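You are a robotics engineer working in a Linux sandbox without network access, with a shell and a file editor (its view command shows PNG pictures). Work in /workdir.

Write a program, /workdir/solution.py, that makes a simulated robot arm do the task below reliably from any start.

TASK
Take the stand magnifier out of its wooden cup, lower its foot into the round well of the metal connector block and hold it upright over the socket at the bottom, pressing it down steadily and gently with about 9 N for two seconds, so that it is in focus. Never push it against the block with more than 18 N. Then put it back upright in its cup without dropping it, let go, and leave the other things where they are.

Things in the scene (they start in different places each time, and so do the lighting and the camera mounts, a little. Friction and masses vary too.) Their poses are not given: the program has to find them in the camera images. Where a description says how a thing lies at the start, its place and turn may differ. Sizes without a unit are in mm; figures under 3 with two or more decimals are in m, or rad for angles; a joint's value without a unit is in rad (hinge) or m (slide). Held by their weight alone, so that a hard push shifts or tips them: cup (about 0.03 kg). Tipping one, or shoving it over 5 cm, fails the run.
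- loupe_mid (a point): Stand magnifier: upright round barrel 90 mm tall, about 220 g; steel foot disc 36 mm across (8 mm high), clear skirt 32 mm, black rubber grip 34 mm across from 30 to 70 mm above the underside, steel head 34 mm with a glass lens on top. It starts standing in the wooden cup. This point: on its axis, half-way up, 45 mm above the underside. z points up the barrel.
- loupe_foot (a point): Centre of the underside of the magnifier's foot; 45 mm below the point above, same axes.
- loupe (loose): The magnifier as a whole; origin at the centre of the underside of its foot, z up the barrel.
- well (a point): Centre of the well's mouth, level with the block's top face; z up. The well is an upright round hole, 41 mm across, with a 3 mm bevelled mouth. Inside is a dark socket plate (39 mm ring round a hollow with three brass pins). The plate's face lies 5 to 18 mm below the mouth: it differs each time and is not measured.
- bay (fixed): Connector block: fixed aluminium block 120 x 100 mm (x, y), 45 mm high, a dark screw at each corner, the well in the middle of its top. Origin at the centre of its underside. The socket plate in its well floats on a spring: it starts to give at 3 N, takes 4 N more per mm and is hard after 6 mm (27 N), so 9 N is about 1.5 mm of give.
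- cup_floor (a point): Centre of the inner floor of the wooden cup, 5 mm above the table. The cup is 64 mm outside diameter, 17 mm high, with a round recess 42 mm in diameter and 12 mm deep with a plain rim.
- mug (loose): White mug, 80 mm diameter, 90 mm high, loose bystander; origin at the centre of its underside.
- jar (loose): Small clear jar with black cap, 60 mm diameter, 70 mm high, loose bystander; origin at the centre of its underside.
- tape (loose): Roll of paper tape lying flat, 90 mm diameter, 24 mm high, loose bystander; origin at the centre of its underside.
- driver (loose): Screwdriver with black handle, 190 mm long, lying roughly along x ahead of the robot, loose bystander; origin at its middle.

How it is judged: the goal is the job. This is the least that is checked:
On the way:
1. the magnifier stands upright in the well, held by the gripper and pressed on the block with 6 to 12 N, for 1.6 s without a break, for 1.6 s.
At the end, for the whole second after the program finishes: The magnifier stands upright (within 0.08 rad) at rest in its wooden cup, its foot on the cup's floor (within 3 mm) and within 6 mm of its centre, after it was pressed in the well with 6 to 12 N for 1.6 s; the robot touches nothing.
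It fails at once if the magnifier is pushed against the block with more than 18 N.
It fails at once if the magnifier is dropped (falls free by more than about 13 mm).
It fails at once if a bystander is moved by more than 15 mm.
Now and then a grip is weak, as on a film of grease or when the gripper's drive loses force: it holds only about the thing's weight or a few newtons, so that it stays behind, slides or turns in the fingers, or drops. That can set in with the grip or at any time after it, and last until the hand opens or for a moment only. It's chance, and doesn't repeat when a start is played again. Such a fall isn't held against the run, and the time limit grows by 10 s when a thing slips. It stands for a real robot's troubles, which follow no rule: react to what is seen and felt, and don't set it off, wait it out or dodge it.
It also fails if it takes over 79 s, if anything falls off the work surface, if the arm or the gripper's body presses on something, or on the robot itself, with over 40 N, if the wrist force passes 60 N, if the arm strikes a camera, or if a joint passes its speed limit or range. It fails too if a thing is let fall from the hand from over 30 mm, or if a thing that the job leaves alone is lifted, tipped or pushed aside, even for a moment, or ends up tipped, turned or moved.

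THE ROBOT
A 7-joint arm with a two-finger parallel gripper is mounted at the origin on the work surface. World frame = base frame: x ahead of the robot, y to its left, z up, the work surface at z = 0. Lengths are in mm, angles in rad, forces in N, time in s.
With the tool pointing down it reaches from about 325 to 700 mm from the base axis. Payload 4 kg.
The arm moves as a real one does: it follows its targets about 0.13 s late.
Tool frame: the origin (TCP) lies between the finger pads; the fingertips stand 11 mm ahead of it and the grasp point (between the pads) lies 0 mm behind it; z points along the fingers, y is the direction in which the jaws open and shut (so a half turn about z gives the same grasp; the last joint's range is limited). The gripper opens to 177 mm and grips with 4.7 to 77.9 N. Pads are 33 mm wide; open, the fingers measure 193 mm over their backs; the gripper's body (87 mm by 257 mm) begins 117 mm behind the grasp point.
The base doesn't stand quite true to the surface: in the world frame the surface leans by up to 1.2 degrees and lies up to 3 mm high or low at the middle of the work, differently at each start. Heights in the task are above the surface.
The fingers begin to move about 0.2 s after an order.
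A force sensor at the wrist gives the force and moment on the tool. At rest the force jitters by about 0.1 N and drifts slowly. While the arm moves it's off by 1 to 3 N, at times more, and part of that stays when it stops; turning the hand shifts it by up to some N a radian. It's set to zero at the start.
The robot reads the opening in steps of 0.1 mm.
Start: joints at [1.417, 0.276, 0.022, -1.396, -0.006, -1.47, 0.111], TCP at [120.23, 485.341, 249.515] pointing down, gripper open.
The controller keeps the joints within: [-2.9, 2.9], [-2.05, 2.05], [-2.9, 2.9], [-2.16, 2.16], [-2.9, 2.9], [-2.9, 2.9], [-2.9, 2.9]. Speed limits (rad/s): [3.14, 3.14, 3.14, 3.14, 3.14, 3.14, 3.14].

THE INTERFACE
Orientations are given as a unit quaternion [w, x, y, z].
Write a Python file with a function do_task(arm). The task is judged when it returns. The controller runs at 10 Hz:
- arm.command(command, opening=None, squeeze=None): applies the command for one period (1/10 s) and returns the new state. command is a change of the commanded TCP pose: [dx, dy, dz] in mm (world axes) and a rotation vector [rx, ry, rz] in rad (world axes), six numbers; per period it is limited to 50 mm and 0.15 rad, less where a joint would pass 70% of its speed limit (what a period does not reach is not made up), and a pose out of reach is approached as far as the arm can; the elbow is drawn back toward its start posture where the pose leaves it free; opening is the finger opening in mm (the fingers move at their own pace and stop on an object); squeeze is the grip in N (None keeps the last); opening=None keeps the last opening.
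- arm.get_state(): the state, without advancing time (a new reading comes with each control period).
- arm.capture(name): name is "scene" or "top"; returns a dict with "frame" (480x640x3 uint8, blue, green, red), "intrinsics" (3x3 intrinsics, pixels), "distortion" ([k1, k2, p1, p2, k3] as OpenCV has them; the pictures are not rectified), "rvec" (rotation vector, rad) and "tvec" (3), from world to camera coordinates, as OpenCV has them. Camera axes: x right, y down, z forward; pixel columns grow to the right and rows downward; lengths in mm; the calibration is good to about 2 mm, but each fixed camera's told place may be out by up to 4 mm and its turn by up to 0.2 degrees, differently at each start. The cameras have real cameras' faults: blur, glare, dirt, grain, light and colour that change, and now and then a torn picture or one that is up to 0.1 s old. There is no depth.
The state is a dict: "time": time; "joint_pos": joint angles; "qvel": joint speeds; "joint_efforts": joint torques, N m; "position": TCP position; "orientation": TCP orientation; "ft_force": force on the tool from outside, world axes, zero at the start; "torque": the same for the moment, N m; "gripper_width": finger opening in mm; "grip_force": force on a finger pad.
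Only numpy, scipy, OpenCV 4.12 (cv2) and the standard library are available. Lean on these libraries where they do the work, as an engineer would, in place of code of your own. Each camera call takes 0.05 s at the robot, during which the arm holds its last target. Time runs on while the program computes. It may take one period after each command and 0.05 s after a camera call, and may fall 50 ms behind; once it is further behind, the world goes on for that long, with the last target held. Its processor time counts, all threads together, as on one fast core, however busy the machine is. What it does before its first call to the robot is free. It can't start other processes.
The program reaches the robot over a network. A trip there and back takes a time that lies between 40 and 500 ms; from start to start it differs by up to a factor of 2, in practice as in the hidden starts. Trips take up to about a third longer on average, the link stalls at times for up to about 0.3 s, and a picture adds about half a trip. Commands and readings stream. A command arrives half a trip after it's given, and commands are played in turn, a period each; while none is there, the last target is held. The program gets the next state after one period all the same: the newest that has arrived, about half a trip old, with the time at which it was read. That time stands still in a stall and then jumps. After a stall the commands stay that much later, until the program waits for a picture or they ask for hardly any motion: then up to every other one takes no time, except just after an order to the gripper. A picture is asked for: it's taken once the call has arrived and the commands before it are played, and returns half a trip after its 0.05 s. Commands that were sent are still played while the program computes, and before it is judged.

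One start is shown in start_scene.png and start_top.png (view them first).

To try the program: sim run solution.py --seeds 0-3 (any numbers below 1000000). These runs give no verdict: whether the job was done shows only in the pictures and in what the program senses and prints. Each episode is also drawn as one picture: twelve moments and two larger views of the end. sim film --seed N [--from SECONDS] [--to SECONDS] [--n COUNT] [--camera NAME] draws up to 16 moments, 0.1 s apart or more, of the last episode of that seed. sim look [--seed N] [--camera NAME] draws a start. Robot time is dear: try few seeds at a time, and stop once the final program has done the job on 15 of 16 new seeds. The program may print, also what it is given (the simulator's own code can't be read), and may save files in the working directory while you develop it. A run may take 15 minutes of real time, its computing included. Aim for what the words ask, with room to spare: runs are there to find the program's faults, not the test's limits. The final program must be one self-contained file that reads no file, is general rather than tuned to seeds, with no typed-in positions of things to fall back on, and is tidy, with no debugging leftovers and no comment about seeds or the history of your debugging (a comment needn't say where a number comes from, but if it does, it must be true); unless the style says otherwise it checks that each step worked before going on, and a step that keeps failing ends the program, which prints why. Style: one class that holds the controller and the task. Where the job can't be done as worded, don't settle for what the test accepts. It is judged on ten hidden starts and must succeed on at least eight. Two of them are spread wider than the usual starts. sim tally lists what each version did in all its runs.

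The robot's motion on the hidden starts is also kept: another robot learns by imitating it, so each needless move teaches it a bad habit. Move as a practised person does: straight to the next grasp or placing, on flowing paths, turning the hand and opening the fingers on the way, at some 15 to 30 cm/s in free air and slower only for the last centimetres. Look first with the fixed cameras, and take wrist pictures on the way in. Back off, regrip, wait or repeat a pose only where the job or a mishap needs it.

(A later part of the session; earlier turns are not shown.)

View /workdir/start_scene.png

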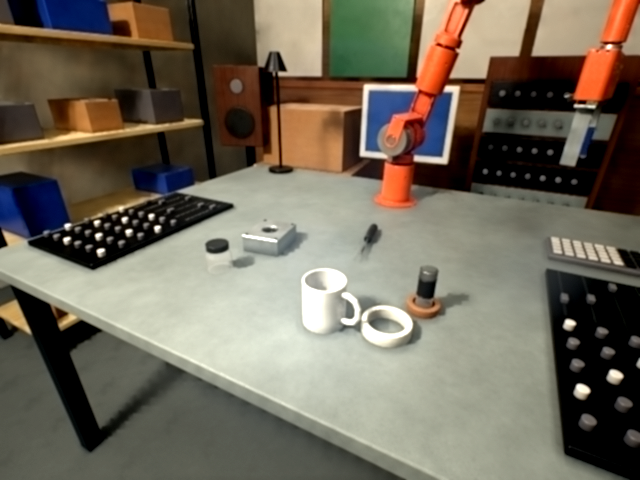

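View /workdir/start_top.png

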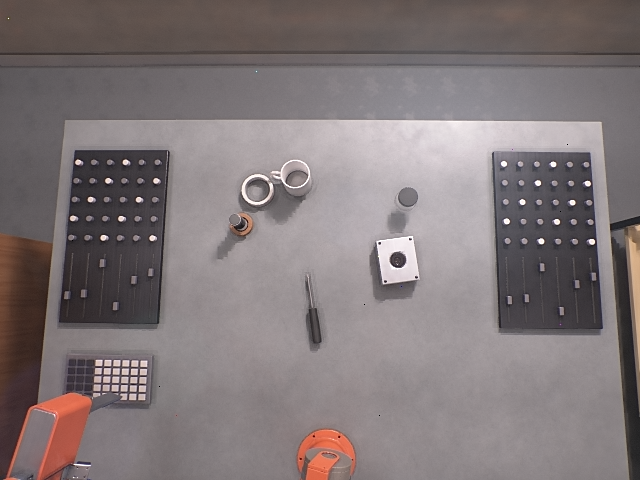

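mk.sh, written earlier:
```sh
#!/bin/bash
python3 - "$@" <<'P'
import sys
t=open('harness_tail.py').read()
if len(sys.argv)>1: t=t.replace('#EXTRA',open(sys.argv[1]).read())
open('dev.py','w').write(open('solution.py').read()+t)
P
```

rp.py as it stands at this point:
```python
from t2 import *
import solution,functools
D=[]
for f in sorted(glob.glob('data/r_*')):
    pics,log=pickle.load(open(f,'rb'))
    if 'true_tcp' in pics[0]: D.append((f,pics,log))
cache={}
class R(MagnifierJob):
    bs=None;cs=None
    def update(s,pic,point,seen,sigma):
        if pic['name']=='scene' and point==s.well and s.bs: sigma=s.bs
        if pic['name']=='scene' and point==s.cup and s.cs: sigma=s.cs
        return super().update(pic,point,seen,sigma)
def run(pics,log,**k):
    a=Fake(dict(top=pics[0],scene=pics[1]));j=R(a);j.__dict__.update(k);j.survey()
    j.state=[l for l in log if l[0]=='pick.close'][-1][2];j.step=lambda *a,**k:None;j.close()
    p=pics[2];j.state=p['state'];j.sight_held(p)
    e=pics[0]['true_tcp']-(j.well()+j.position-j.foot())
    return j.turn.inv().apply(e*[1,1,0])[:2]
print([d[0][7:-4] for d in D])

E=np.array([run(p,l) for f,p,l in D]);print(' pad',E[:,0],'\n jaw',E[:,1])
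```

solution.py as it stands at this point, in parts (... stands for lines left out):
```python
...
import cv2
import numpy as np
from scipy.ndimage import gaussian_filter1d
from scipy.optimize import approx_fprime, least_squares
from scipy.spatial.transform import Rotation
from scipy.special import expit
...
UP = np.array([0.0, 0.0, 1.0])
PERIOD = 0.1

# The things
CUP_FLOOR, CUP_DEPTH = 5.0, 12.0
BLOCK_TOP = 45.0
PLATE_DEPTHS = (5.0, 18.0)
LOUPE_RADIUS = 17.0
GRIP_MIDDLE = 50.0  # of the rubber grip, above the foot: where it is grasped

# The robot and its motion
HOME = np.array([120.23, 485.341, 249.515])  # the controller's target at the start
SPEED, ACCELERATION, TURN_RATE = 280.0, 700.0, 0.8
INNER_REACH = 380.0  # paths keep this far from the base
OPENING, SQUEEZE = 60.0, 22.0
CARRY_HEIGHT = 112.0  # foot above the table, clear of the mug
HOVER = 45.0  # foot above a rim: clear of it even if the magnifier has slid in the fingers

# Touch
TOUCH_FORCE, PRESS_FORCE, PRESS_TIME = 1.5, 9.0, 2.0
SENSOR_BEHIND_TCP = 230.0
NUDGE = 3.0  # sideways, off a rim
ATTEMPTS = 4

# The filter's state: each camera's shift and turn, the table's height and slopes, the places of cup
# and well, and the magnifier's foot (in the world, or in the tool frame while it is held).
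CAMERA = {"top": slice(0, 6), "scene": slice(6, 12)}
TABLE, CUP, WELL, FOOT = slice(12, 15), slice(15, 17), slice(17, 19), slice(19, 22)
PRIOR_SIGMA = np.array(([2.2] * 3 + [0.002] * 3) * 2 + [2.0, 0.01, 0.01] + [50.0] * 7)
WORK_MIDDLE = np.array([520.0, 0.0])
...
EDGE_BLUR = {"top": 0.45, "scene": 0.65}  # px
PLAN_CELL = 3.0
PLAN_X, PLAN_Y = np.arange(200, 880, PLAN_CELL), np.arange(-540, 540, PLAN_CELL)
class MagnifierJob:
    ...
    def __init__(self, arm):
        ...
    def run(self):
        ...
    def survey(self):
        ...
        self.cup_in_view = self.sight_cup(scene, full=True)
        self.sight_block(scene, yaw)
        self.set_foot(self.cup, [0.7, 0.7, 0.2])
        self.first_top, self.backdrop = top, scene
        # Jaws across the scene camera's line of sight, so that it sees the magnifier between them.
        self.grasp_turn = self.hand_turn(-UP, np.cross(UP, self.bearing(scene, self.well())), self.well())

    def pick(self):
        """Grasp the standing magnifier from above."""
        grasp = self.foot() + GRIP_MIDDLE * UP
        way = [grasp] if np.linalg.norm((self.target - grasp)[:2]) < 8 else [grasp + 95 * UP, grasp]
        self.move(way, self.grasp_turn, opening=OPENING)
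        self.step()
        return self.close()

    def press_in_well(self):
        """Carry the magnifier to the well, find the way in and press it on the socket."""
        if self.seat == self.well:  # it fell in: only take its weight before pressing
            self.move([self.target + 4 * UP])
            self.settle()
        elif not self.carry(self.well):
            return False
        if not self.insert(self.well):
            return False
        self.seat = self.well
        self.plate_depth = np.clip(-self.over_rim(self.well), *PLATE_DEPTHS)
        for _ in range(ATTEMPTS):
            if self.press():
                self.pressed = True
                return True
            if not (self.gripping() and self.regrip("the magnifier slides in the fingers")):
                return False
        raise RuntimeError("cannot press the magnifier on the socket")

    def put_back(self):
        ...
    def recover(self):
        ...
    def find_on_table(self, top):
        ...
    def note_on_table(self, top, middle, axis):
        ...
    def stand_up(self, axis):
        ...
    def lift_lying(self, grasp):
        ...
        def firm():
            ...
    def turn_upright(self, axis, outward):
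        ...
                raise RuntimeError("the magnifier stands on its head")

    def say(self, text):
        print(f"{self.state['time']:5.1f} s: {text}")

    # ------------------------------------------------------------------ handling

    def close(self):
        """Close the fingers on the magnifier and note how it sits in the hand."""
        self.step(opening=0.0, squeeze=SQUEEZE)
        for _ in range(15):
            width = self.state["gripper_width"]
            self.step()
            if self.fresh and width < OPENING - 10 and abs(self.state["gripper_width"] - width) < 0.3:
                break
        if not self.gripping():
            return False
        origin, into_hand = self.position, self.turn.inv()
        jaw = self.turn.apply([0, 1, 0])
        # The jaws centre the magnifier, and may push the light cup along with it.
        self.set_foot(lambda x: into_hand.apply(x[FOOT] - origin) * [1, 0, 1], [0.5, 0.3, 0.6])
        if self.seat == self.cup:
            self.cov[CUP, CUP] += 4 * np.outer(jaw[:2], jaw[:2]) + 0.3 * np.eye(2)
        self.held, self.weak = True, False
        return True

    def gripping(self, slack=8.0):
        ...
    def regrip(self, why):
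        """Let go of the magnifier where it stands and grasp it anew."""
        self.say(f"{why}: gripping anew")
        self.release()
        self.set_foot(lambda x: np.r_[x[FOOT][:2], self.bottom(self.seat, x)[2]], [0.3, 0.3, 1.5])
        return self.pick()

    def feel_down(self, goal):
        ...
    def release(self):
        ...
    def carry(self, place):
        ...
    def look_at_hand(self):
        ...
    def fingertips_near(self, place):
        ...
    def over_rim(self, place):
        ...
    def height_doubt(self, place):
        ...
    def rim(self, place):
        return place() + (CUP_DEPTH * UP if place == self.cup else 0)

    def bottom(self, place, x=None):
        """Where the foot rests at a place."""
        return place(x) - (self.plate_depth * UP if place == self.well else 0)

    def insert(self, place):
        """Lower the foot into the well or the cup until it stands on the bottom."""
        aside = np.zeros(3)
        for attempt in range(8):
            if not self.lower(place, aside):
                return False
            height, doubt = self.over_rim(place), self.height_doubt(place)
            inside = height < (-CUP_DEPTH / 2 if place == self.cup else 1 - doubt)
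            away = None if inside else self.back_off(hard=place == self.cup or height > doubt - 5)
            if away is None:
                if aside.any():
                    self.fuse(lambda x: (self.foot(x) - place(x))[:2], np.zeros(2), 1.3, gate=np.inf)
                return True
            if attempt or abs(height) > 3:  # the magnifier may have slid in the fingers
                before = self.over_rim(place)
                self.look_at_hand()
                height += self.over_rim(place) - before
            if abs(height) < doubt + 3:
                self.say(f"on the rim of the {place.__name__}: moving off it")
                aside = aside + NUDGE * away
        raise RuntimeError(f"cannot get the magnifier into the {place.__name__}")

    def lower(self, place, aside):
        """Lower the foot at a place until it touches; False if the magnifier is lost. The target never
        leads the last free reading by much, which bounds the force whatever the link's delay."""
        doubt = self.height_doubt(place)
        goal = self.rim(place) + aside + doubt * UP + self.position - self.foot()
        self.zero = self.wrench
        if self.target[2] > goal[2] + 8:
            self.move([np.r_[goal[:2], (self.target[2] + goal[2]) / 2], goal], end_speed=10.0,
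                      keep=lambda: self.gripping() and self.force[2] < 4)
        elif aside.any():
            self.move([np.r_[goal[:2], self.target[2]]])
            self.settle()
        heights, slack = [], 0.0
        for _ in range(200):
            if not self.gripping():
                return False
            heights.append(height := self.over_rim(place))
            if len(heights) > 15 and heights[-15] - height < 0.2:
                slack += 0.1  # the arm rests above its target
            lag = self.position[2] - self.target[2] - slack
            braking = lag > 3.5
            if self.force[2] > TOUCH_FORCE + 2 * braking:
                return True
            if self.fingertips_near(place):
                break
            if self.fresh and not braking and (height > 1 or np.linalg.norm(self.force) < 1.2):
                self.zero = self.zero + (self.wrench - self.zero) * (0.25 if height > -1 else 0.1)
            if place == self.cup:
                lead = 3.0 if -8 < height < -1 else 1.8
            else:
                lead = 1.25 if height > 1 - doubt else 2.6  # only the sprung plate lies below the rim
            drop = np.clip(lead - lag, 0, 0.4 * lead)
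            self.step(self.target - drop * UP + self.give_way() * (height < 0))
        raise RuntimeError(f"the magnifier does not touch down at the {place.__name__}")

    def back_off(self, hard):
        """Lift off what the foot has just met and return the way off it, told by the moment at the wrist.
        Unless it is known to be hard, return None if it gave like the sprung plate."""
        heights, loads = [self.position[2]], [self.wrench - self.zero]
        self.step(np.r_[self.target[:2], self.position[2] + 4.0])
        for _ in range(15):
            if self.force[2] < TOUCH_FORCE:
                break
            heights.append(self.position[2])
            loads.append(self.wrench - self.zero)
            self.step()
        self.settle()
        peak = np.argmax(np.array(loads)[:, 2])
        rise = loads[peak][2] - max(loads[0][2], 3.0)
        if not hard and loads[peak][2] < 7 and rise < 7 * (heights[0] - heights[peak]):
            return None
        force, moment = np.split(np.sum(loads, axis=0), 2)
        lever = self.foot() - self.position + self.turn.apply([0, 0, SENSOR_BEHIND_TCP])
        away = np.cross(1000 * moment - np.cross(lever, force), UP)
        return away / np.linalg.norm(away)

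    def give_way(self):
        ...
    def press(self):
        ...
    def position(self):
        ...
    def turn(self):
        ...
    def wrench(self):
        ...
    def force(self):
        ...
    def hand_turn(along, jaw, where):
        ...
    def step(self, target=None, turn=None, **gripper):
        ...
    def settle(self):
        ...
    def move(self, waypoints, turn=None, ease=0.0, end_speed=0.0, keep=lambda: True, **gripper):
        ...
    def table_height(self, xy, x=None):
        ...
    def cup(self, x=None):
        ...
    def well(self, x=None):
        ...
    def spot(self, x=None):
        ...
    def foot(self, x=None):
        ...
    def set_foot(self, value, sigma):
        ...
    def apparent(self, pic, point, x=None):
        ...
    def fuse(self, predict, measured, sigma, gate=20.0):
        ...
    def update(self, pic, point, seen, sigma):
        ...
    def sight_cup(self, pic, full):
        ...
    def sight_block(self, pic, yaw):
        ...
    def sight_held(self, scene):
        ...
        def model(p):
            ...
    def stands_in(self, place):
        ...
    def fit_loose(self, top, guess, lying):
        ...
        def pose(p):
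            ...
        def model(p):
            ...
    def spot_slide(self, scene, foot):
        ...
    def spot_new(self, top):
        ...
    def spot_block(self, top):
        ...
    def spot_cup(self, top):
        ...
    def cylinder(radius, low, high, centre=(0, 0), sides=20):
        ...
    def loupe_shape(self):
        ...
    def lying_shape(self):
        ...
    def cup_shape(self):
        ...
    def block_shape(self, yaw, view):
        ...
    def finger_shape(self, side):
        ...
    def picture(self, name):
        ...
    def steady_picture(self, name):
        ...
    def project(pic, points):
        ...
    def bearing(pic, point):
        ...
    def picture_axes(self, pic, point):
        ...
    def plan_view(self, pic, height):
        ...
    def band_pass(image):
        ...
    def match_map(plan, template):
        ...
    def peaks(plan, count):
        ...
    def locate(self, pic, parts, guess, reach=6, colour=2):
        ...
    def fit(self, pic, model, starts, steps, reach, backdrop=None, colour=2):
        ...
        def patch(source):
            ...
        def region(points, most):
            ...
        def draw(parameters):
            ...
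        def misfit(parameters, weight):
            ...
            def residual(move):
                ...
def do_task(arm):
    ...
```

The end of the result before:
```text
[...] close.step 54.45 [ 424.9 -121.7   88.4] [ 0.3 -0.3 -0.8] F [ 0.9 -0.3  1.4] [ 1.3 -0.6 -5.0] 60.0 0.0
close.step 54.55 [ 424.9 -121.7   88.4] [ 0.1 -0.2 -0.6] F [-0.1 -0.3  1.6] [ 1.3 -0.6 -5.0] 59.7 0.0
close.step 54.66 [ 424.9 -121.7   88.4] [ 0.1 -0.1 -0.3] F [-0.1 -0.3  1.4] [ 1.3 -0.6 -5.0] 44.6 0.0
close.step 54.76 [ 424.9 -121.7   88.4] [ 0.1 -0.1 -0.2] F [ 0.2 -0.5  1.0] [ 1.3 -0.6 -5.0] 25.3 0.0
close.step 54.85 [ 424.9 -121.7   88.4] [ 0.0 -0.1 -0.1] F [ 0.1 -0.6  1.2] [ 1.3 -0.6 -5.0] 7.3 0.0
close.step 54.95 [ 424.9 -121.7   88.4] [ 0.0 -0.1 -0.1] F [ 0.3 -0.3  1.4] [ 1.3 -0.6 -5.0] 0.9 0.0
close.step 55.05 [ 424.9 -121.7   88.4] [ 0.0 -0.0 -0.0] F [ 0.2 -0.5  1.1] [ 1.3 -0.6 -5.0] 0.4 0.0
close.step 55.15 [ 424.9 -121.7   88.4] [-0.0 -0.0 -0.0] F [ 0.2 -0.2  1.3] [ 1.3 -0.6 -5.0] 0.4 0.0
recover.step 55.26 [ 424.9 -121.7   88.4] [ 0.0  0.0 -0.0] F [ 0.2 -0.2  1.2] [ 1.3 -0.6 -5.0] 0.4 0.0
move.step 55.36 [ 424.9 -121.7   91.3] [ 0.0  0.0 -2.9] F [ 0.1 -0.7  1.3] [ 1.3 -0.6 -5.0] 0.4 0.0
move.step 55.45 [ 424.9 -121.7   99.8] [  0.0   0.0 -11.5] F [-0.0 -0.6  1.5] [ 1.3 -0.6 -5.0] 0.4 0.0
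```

```bash
cd /workdir && python3 - <<'P'
s=open('solution.py').read()
old=s[s.index('    def pick(self):'):s.index('    def press_in_well(self):')]
new='''    def pick(self):
        """Grasp the standing magnifier. On the table it is seen only roughly, so the jaws centre it crosswise first."""
        if self.seat == self.spot and self.grasp(self.hand_turn(-UP, self.grasp_turn.apply([1, 0, 0]), self.foot())):
            self.release()
        return self.grasp(self.grasp_turn)

'''
s=s.replace(old,new)
s=s.replace('''    def close(self):
''','''    def grasp(self, turn):
        """Come down round the standing magnifier and close on its grip."""
        goal = self.foot() + GRIP_MIDDLE * UP
        way = [goal] if np.linalg.norm((self.target - goal)[:2]) < 12 else [goal + 95 * UP, goal]
        self.move(way, turn, opening=OPENING)
        self.step()
        return self.close()

    def close(self):
''')
s=s.replace('''        return self.pick()

    def feel_down''','''        return self.grasp(self.grasp_turn)

    def feel_down''')
old=s[s.index('        aside = np.zeros(3)\n        for attempt'):s.index('            if away is None:')]
new='''        aside, rim_level = np.zeros(3), np.inf
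        for attempt in range(8):
            if not self.lower(place, aside):
                return False
            height, doubt = self.over_rim(place), self.height_doubt(place)
            inside = height < (-CUP_DEPTH / 2 if place == self.cup else 1 - doubt)
            if doubt - PLATE_DEPTHS[0] < height < doubt:  # too high for the plate
                rim_level = min(rim_level, height)
            hard = place == self.cup or height > min(doubt - PLATE_DEPTHS[0], rim_level - 1)
            away = None if inside else self.back_off(hard)
'''
s=s.replace(old,new)
s=s.replace('''        if self.seat == self.spot and self.grasp(self.hand_turn(-UP, self.grasp_turn.apply([1, 0, 0]), self.foot())):
            self.release()
''','''        if self.seat == self.spot:
            if not self.grasp(self.hand_turn(-UP, self.grasp_turn.apply([1, 0, 0]), self.foot())):
                return False
            self.release()
''')
open('solution.py','w').write(s)
P
python3 -c "import solution" && awk 'length>120' solution.py; ./mk.sh drop.py; sim run dev.py --seeds 61
```

```text
seed 61: stopped at 79.00 s: out of time (79.0 s, 3.01 s of it while the program computed)
  peaks (forces smoothed over 0.04 s; joint_speed as a share of its limit): {'wrist_N': 7.34, 'joint_speed': 0.56}
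  printed:
       FORCED DROP
      7.3 s: looking for the magnifier
     14.1 s: it lies on the table
       touch 28.5 spot True [0.49 0.13 1.76] [-0.87 -0.07  2.08] doubt 7.6
     38.6 s: it stands on the table
       touch 51.8 well True [-0.16 -0.11 -0.78] [ 0.13 -0.39  3.26] doubt 3.7
     52.5 s: on the rim of the well: moving off it
       touch 54.9 well True [ 1.41 -2.71 -0.56] [0.18 0.01 2.38] doubt 3.7
     55.9 s: on the rim of the well: moving off it
       touch 58.5 well True [ 4.22 -1.43 -0.5 ] [-0.11  0.36  2.13] doubt 3.6
     59.6 s: on the rim of the well: moving off it
       touch 62.1 well True [ 1.48 -0.08 -0.79] [-0.14  0.11  2.26] doubt 3.5
     63.0 s: on the rim of the well: moving off it
       touch 65.7 well True [ 0.64 -3.02 -0.83] [-0.11 -0.06  1.93] doubt 3.5
     66.8 s: on the rim of the well: moving off it
       touch 70.8 well True [ -1.74  -1.12 -10.31] [0.13 0.17 2.47] doubt 3.5
     73.4 s: pressed with 8.8 N for 2.0 s
    data/r_459_244.pkl [459.79 244.96   4.54] [ 421.69 -121.81   43.01]
seed 61 drawn, picture: /workdir/pics/film_45_61.png
1 run
```

```bash
cd /workdir && cat > t10.py <<'P'
import pickle,sys,numpy as np
np.set_printoptions(precision=2,suppress=True,linewidth=220)
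pics,log=pickle.load(open(sys.argv[1],'rb'))
W=np.array([np.r_[l[2]['ft_force'],1000*np.array(l[2]['torque'])] for l in log])
for i,l in enumerate(log):
    if l[0].startswith('back_off') and not log[i-1][0].startswith('back_off'):
        z=W[i-12:i-4].mean(0);print('touch',l[2]['time'],l[4],'noise',W[i-12:i-4].std(0))
        for k in range(i-4,i+8):
            d=W[k]-z; m=d[3:]-np.cross([0,0,-280],d[:3])
            print('   %-14s'%log[k][0],d,'m',m[:2],'z %.2f'%log[k][4][2])
P
python3 t10.py data/r_459_244.pkl
```

```text
touch 51.9083 [-0.29 -0.21 -1.02] noise [0.22 0.22 0.13 5.45 7.94 6.27]
   lower.step     [ -0.1   -0.21  -0.03  -8.81  -8.32 -13.52] m [ 48.9  -35.87] z 0.02
   lower.step     [-0.11 -0.3   0.01 17.45 -1.2   0.18] m [101.87 -30.72] z -0.33
   lower.step     [ 0.36 -0.23  1.35 32.39 41.5   6.84] m [ 96.11 141.42] z -0.62
   lower.step     [ 0.04 -0.46  3.24 18.83 31.3  -1.41] m [146.37  42.88] z -0.78
   back_off.step  [ -0.28  -0.19   4.15 -39.92  51.     1.52] m [ 13.34 -28.68] z -1.02
   back_off.step  [ -0.2    0.02  -0.63 -87.23  12.27  -0.51] m [-92.34 -44.64] z -1.33
   settle.step    [   0.95   -0.73   -1.01  -18.28 -155.66   -4.02] m [186.13 110.96] z -1.34
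   settle.step    [-0.01 -0.18 -0.03  5.06 15.41  8.28] m [56.72 12.81] z -0.22
   settle.step    [  0.25  -0.51  -0.01  -5.05  -9.43 -13.6 ] m [137.77  60.36] z 0.96
   settle.step    [ 0.02  0.21 -0.01  8.49 11.67 -2.77] m [-51.45  16.45] z 1.85
   settle.step    [ 0.56 -0.01 -0.15  5.96 16.07 10.15] m [  7.87 173.05] z 2.44
   move.step      [ 0.65 -0.23 -0.4  10.22 16.79 15.05] m [ 73.43 198.92] z 2.82
touch 55.0 [ 1.22 -2.79 -0.66] noise [ 0.17  0.13  0.18 10.72 11.9  12.83]
   lower.step     [-0.01 -0.07 -0.51 22.71  0.57  1.45] m [42.41 -1.04] z 0.14
   lower.step     [-0.17 -0.24 -0.34 31.63  0.81  1.12] m [100.22 -46.57] z -0.19
   lower.step     [-0.14 -0.31  0.65 47.18 57.45 -9.97] m [133.32  17.17] z -0.48
   lower.step     [ 0.08 -0.14  2.37 21.43 52.44 18.42] m [59.27 74.35] z -0.56
   back_off.step  [-0.22 -0.1   4.31 11.63 46.89 14.49] m [ 40.89 -15.85] z -0.66
   back_off.step  [-0.06 -0.22  6.01 -9.41 32.32  1.76] m [51.25 14.67] z -0.76
   back_off.step  [  0.04  -0.36   5.74 -49.73  -4.54   1.58] m [52.06  6.69] z -0.75
   back_off.step  [-0.42  0.   -0.13 18.13 47.29  6.17] m [ 18.01 -71.23] z -0.42
   settle.step    [-0.42 -0.3  -0.26  4.79  6.06  4.54] m [  88.97 -110.86] z 0.62
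   settle.step    [ 0.16 -0.47  0.08 24.22  0.42 18.12] m [154.64  43.94] z 1.66
   settle.step    [ 0.59  0.06 -0.06 -4.15  8.97  8.74] m [-22.35 173.83] z 2.31
   move.step      [ 0.09 -0.26  0.08  2.09  4.16 -5.73] m [76.01 28.1 ] z 3.35
touch 58.6333 [ 4.15 -1.45 -0.54] noise [ 0.17  0.14  0.16 16.61 12.58  9.3 ]
   lower.step     [ -0.3    0.31  -0.28  12.45 -20.36  -2.55] m [ -73.12 -104.74] z 0.28
   lower.step     [-0.22 -0.07 -0.03 -7.15  3.14  5.6 ] m [ 12.01 -57.72] z -0.02
   lower.step     [ -0.07   0.44   0.08  13.53 -13.53  -0.37] m [-109.45  -34.08] z -0.36
   lower.step     [-0.23  0.52  2.11 68.58 20.33  0.72] m [-76.1  -44.89] z -0.50
   back_off.step  [-0.52  0.57  3.75 41.96 11.13 -7.61] m [-118.61 -135.45] z -0.54
   back_off.step  [ -1.06   0.59   6.03  44.96  -2.1  -13.76] m [-121.29 -298.78] z -0.61
   back_off.step  [ -0.33   0.41   5.56  13.   -45.5    0.38] m [-101.21 -139.18] z -0.61
   back_off.step  [ -0.82  -0.24   0.51   5.8  -31.45 -15.16] m [  73.9  -259.75] z -0.43
   settle.step    [-0.28 -0.39 -0.07 20.95 13.1  -6.73] m [130.07 -64.77] z 0.35
   settle.step    [ -0.85   0.01  -0.51  30.72 -26.54  -6.89] m [  28.79 -263.25] z 1.52
   settle.step    [ -0.1   -0.59  -0.09  24.56  -6.05 -14.65] m [190.66 -34.51] z 2.34
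   settle.step    [ -0.13  -0.74   0.12  26.23 -14.53 -18.72] m [233.09 -51.43] z 2.84
touch 62.1833 [ 1.31 -0.15 -0.89] noise [0.18 0.11 0.15 4.46 7.26 7.16]
   lower.step     [ -0.     0.42  -0.04  -3.84  -3.   -10.02] m [-122.36   -3.7 ] z 0.11
   lower.step     [-0.11  0.25  0.18  0.33 -2.63 -5.71] m [-70.29 -33.35] z -0.23
   lower.step     [ 0.16 -0.22 -0.03  7.29 -7.67  7.68] m [69.26 37.6 ] z -0.63
   lower.step     [-0.12  0.17  2.28 -7.33 32.47  0.45] m [-54.73  -0.19] z -0.79
   back_off.step  [ -0.22  -0.45   4.25 -36.27  54.69  10.7 ] m [88.9  -7.55] z -0.89
   back_off.step  [ -0.3   -0.65   4.64 -47.35  36.67  -2.26] m [134.29 -48.27] z -0.94
   back_off.step  [   0.78    0.65    1.28   -5.27 -147.17    1.19] m [-188.32   70.56] z -0.82
   settle.step    [ 0.13  0.45 -0.56 25.71 50.51 17.57] m [-99.73  87.35] z -0.25
   settle.step    [ 1.02  0.36 -0.09  4.17 20.43 18.21] m [-95.79 305.61] z 0.84
   settle.step    [ 0.09  0.   -0.4  29.04 -7.61 -3.27] m [28.24 18.77] z 1.87
   settle.step    [-0.01  0.11 -0.35  7.25 -4.98 -1.72] m [-22.33  -8.22] z 2.41
   move.step      [ 0.04  0.26  0.11 -0.29  7.82 -3.37] m [-72.85  19.45] z 3.10
touch 65.8667 [ 0.5  -3.06 -1.01] noise [ 0.26  0.18  0.16 10.56  7.95  6.63]
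   lower.step     [ 0.39  0.1   0.01 19.45  7.03 -4.39] m [ -8.94 116.22] z -0.26
   lower.step     [ -0.11  -0.01   0.32 -17.92 -11.41 -25.37] m [-14.88 -43.52] z -0.59
   lower.step     [-0.24  0.01  1.49  2.05 42.4  -5.49] m [ -0.44 -25.16] z -0.81
   lower.step     [ -0.14  -0.05   2.02 -13.2   39.31 -24.19] m [-0.28  0.93] z -0.83
   back_off.step  [ -0.61  -0.15   5.95 -89.85  31.89  -1.39] m [ -47.32 -138.54] z -1.01
   back_off.step  [  -0.66   -0.      7.3  -131.47   34.29   -8.96] m [-130.31 -149.37] z -1.12
   back_off.step  [  -0.34   -0.22    7.42 -148.75   -6.65  -26.81] m [ -86.08 -103.04] z -1.12
   back_off.step  [ 0.64  0.26  0.24 28.71 17.14  4.63] m [-43.47 197.55] z -0.89
   settle.step    [ 0.44  0.09  0.13 14.2  49.89  1.16] m [-11.29 173.79] z -0.18
   settle.step    [ -0.02  -0.15  -0.07 -29.94  18.84  -9.63] m [12.98 13.66] z 1.14
   settle.step    [  0.16   0.29  -0.26 -14.64 -19.02  -5.05] m [-95.68  26.67] z 1.92
   settle.step    [ 0.12  0.19 -0.16 10.08  8.26  3.03] m [-42.36  41.93] z 2.51
```

```bash
cd /workdir && python3 - <<'P'
s=open('solution.py').read()
old=s[s.index('    def insert(self, place):'):s.index('    def lower(self, place, aside):')]
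new='''    def insert(self, place):
        """Lower the foot into the well or the cup until it stands on the bottom."""
        aside, rim_level, touches = np.zeros(3), np.inf, []
        for attempt in range(8):
            if not self.lower(place, aside):
                return False
            at, height, doubt = (self.foot() - place())[:2], self.over_rim(place), self.height_doubt(place)
            inside = height < (-CUP_DEPTH / 2 if place == self.cup else 1 - doubt)
            if doubt - PLATE_DEPTHS[0] < height < doubt:  # too high for the plate
                rim_level = min(rim_level, height)
            hard = place == self.cup or height > min(doubt - PLATE_DEPTHS[0], rim_level - 1)
            felt = None if inside else self.back_off(hard)
            if felt is None:
                if touches:
                    self.fuse(lambda x: (self.foot(x) - place(x))[:2], np.zeros(2), 1.3, gate=np.inf)
                return True
            if attempt or abs(height) > 3:  # the magnifier may have slid in the fingers
                before = self.over_rim(place)
                self.look_at_hand()
                height += self.over_rim(place) - before
            if abs(height) < doubt + 3:
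                self.say(f"on the rim of the {place.__name__}: moving off it")
                touches.append((at, *felt))
                aside = np.r_[self.best_aim(touches), 0]
        raise RuntimeError(f"cannot get the magnifier into the {place.__name__}")

    @staticmethod
    def best_aim(touches):
        """The offset likeliest to go in, given where the foot met the rim and which way it was tipped there."""
        cell = 0.25
        centres = np.dstack(np.mgrid[-12:12 + cell:cell, -12:12 + cell:cell])
        chance = (1 + np.square(centres).sum(axis=2) / 16) ** -3  # what the cameras say, with long tails
        for at, load, tipping in touches:
            distance = np.linalg.norm(centres - at, axis=2, keepdims=True) + 1e-6
            error = np.linalg.norm(LOUPE_RADIUS * load * (centres - at) / distance - tipping, axis=2)
            chance *= np.exp(-0.5 * (error / TIPPING_NOISE) ** 2) * expit((distance[..., 0] - CLEARANCE) / 0.3) + 1e-9
        disc = cv2.getStructuringElement(cv2.MORPH_ELLIPSE, (2 * int(0.85 * CLEARANCE / cell) + 1,) * 2)
        success = cv2.filter2D(chance / chance.max(), -1, np.float64(disc))
        return centres[np.unravel_index(success.argmax(), success.shape)]

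'''
s=s.replace(old,new)
s=s.replace('''        """Lift off what the foot has just met and return the way off it, told by the moment at the wrist.
        Unless it is known to be hard, return None if it gave like the sprung plate."""''','''        """Lift off what the foot has just met. Returns the load on it and the tipping moment, as a vector that
        points off the contact; unless it is known to be hard, None if it gave like the sprung plate."""''')
s=s.replace('np.split(np.sum(loads, axis=0), 2)','np.split(np.mean(loads, axis=0), 2)')
s=s.replace('''        away = np.cross(1000 * moment - np.cross(lever, force), UP)
        return away / np.linalg.norm(away)
''','''        return force[2], np.cross(1000 * moment - np.cross(lever, force), UP)[:2]
''')
s=s.replace('NUDGE = 3.0  # sideways, off a rim\n','TIPPING_NOISE = 70.0  # N mm, of the moment about the foot\n')
s=s.replace('LOUPE_RADIUS = 17.0\n','LOUPE_RADIUS = 17.0\nCLEARANCE = 2.5  # round the foot in the well\n')
open('solution.py','w').write(s)
P
python3 -c "import solution" && awk 'length>120' solution.py
cat > t11.py <<'P'
import numpy as np,time
from solution import *
r=np.random.default_rng(0)
for sig in (1.3,2.5):
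  for mode in ('old','new'):
    N=[]
    while len(N)<300:
        c=r.normal(0,sig,2)
        if np.linalg.norm(c)<2.6: continue
        a=np.zeros(2);T=[]
        for n in range(12):
            at=a+r.normal(0,.25,2)*(n>0)
            if np.linalg.norm(c-at)<2.6:break
            F=r.uniform(2.5,6);m=15*F*(c-at)/np.linalg.norm(c-at)+r.normal(0,65,2)
            T.append((at,F,m))
            a=MagnifierJob.best_aim(T) if mode=='new' else a+3*m/np.linalg.norm(m)
        N.append(n)
    N=np.array(N);print(sig,mode,N.mean(),(N>3).mean(),(N>7).mean())
t=time.time();MagnifierJob.best_aim(T*3);print(time.time()-t)
P
python3 t11.py
cat > bias.py <<'P'
class Bias(Rec):
    def survey(s):
        super().survey(); a=s.x[15]*7; b=3.8*np.array([np.cos(a),np.sin(a)]); s.x[WELL]+=b; print('   BIAS',b)
Job=Bias
P
./mk.sh bias.py; sim run dev.py --seeds 70-71
```

```text
1.3 old 2.17 0.16333333333333333 0.043333333333333335
1.3 new 1.6933333333333334 0.06333333333333334 0.0033333333333333335
2.5 old 2.53 0.23 0.03
2.5 new 2.08 0.14333333333333334 0.0033333333333333335
0.009087800979614258
seed 70: ran (38.62 s, 0.67 s of it while the program computed)
  peaks (forces smoothed over 0.04 s; joint_speed as a share of its limit): {'wrist_N': 7.32, 'joint_speed': 0.23}
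  printed:
       BIAS [2.12 3.15]
       touch 11.3 well True [0.02 0.05 0.13] [-0.37 -0.36  1.67] doubt 3.4
     12.1 s: on the rim of the well: moving off it
       touch 14.8 well True [ 0.7  -2.87 -0.09] [-0.7   0.13  2.23] doubt 3.4
     15.8 s: on the rim of the well: moving off it
       touch 20.7 well True [ -2.67  -2.2  -17.26] [ 0.22 -0.52  3.18] doubt 3.3
     22.1 s: the magnifier slides in the fingers: gripping anew
     26.8 s: pressed with 9.2 N for 2.1 s
       touch 35.3 cup True [ 0.08 -0.03  0.03] [ 0.04 -0.06  2.07] doubt 5.0
     37.3 s: the magnifier is back in its cup
    data/r_463_-85.pkl [463.48 -85.05   2.76] [457.73 325.1   47.55]
seed 71: ran (30.47 s, 0.56 s of it while the program computed)
  peaks (forces smoothed over 0.04 s; joint_speed as a share of its limit): {'wrist_N': 6.88, 'joint_speed': 0.25}
  printed:
       BIAS [ 0.82 -3.71]
       touch 11.8 well True [0.03 0.   1.16] [-0.51 -0.18  1.64] doubt 3.5
     12.5 s: on the rim of the well: moving off it
       touch 17.6 well True [-2.12  2.08 -8.33] [-0.24  0.12  3.36] doubt 3.5
     20.0 s: pressed with 9.0 N for 2.0 s
       touch 27.2 cup True [ 0.12 -0.05  0.23] [-0.04  0.25  2.02] doubt 2.2
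     29.1 s: the magnifier is back in its cup
    data/r_403_-185.pkl [ 403.18 -185.7     5.95] [603.83 289.59  40.63]
seed 70 drawn, picture: /workdir/pics/film_47_70.png
seed 71 drawn, picture: /workdir/pics/film_47_71.png
2 run
```

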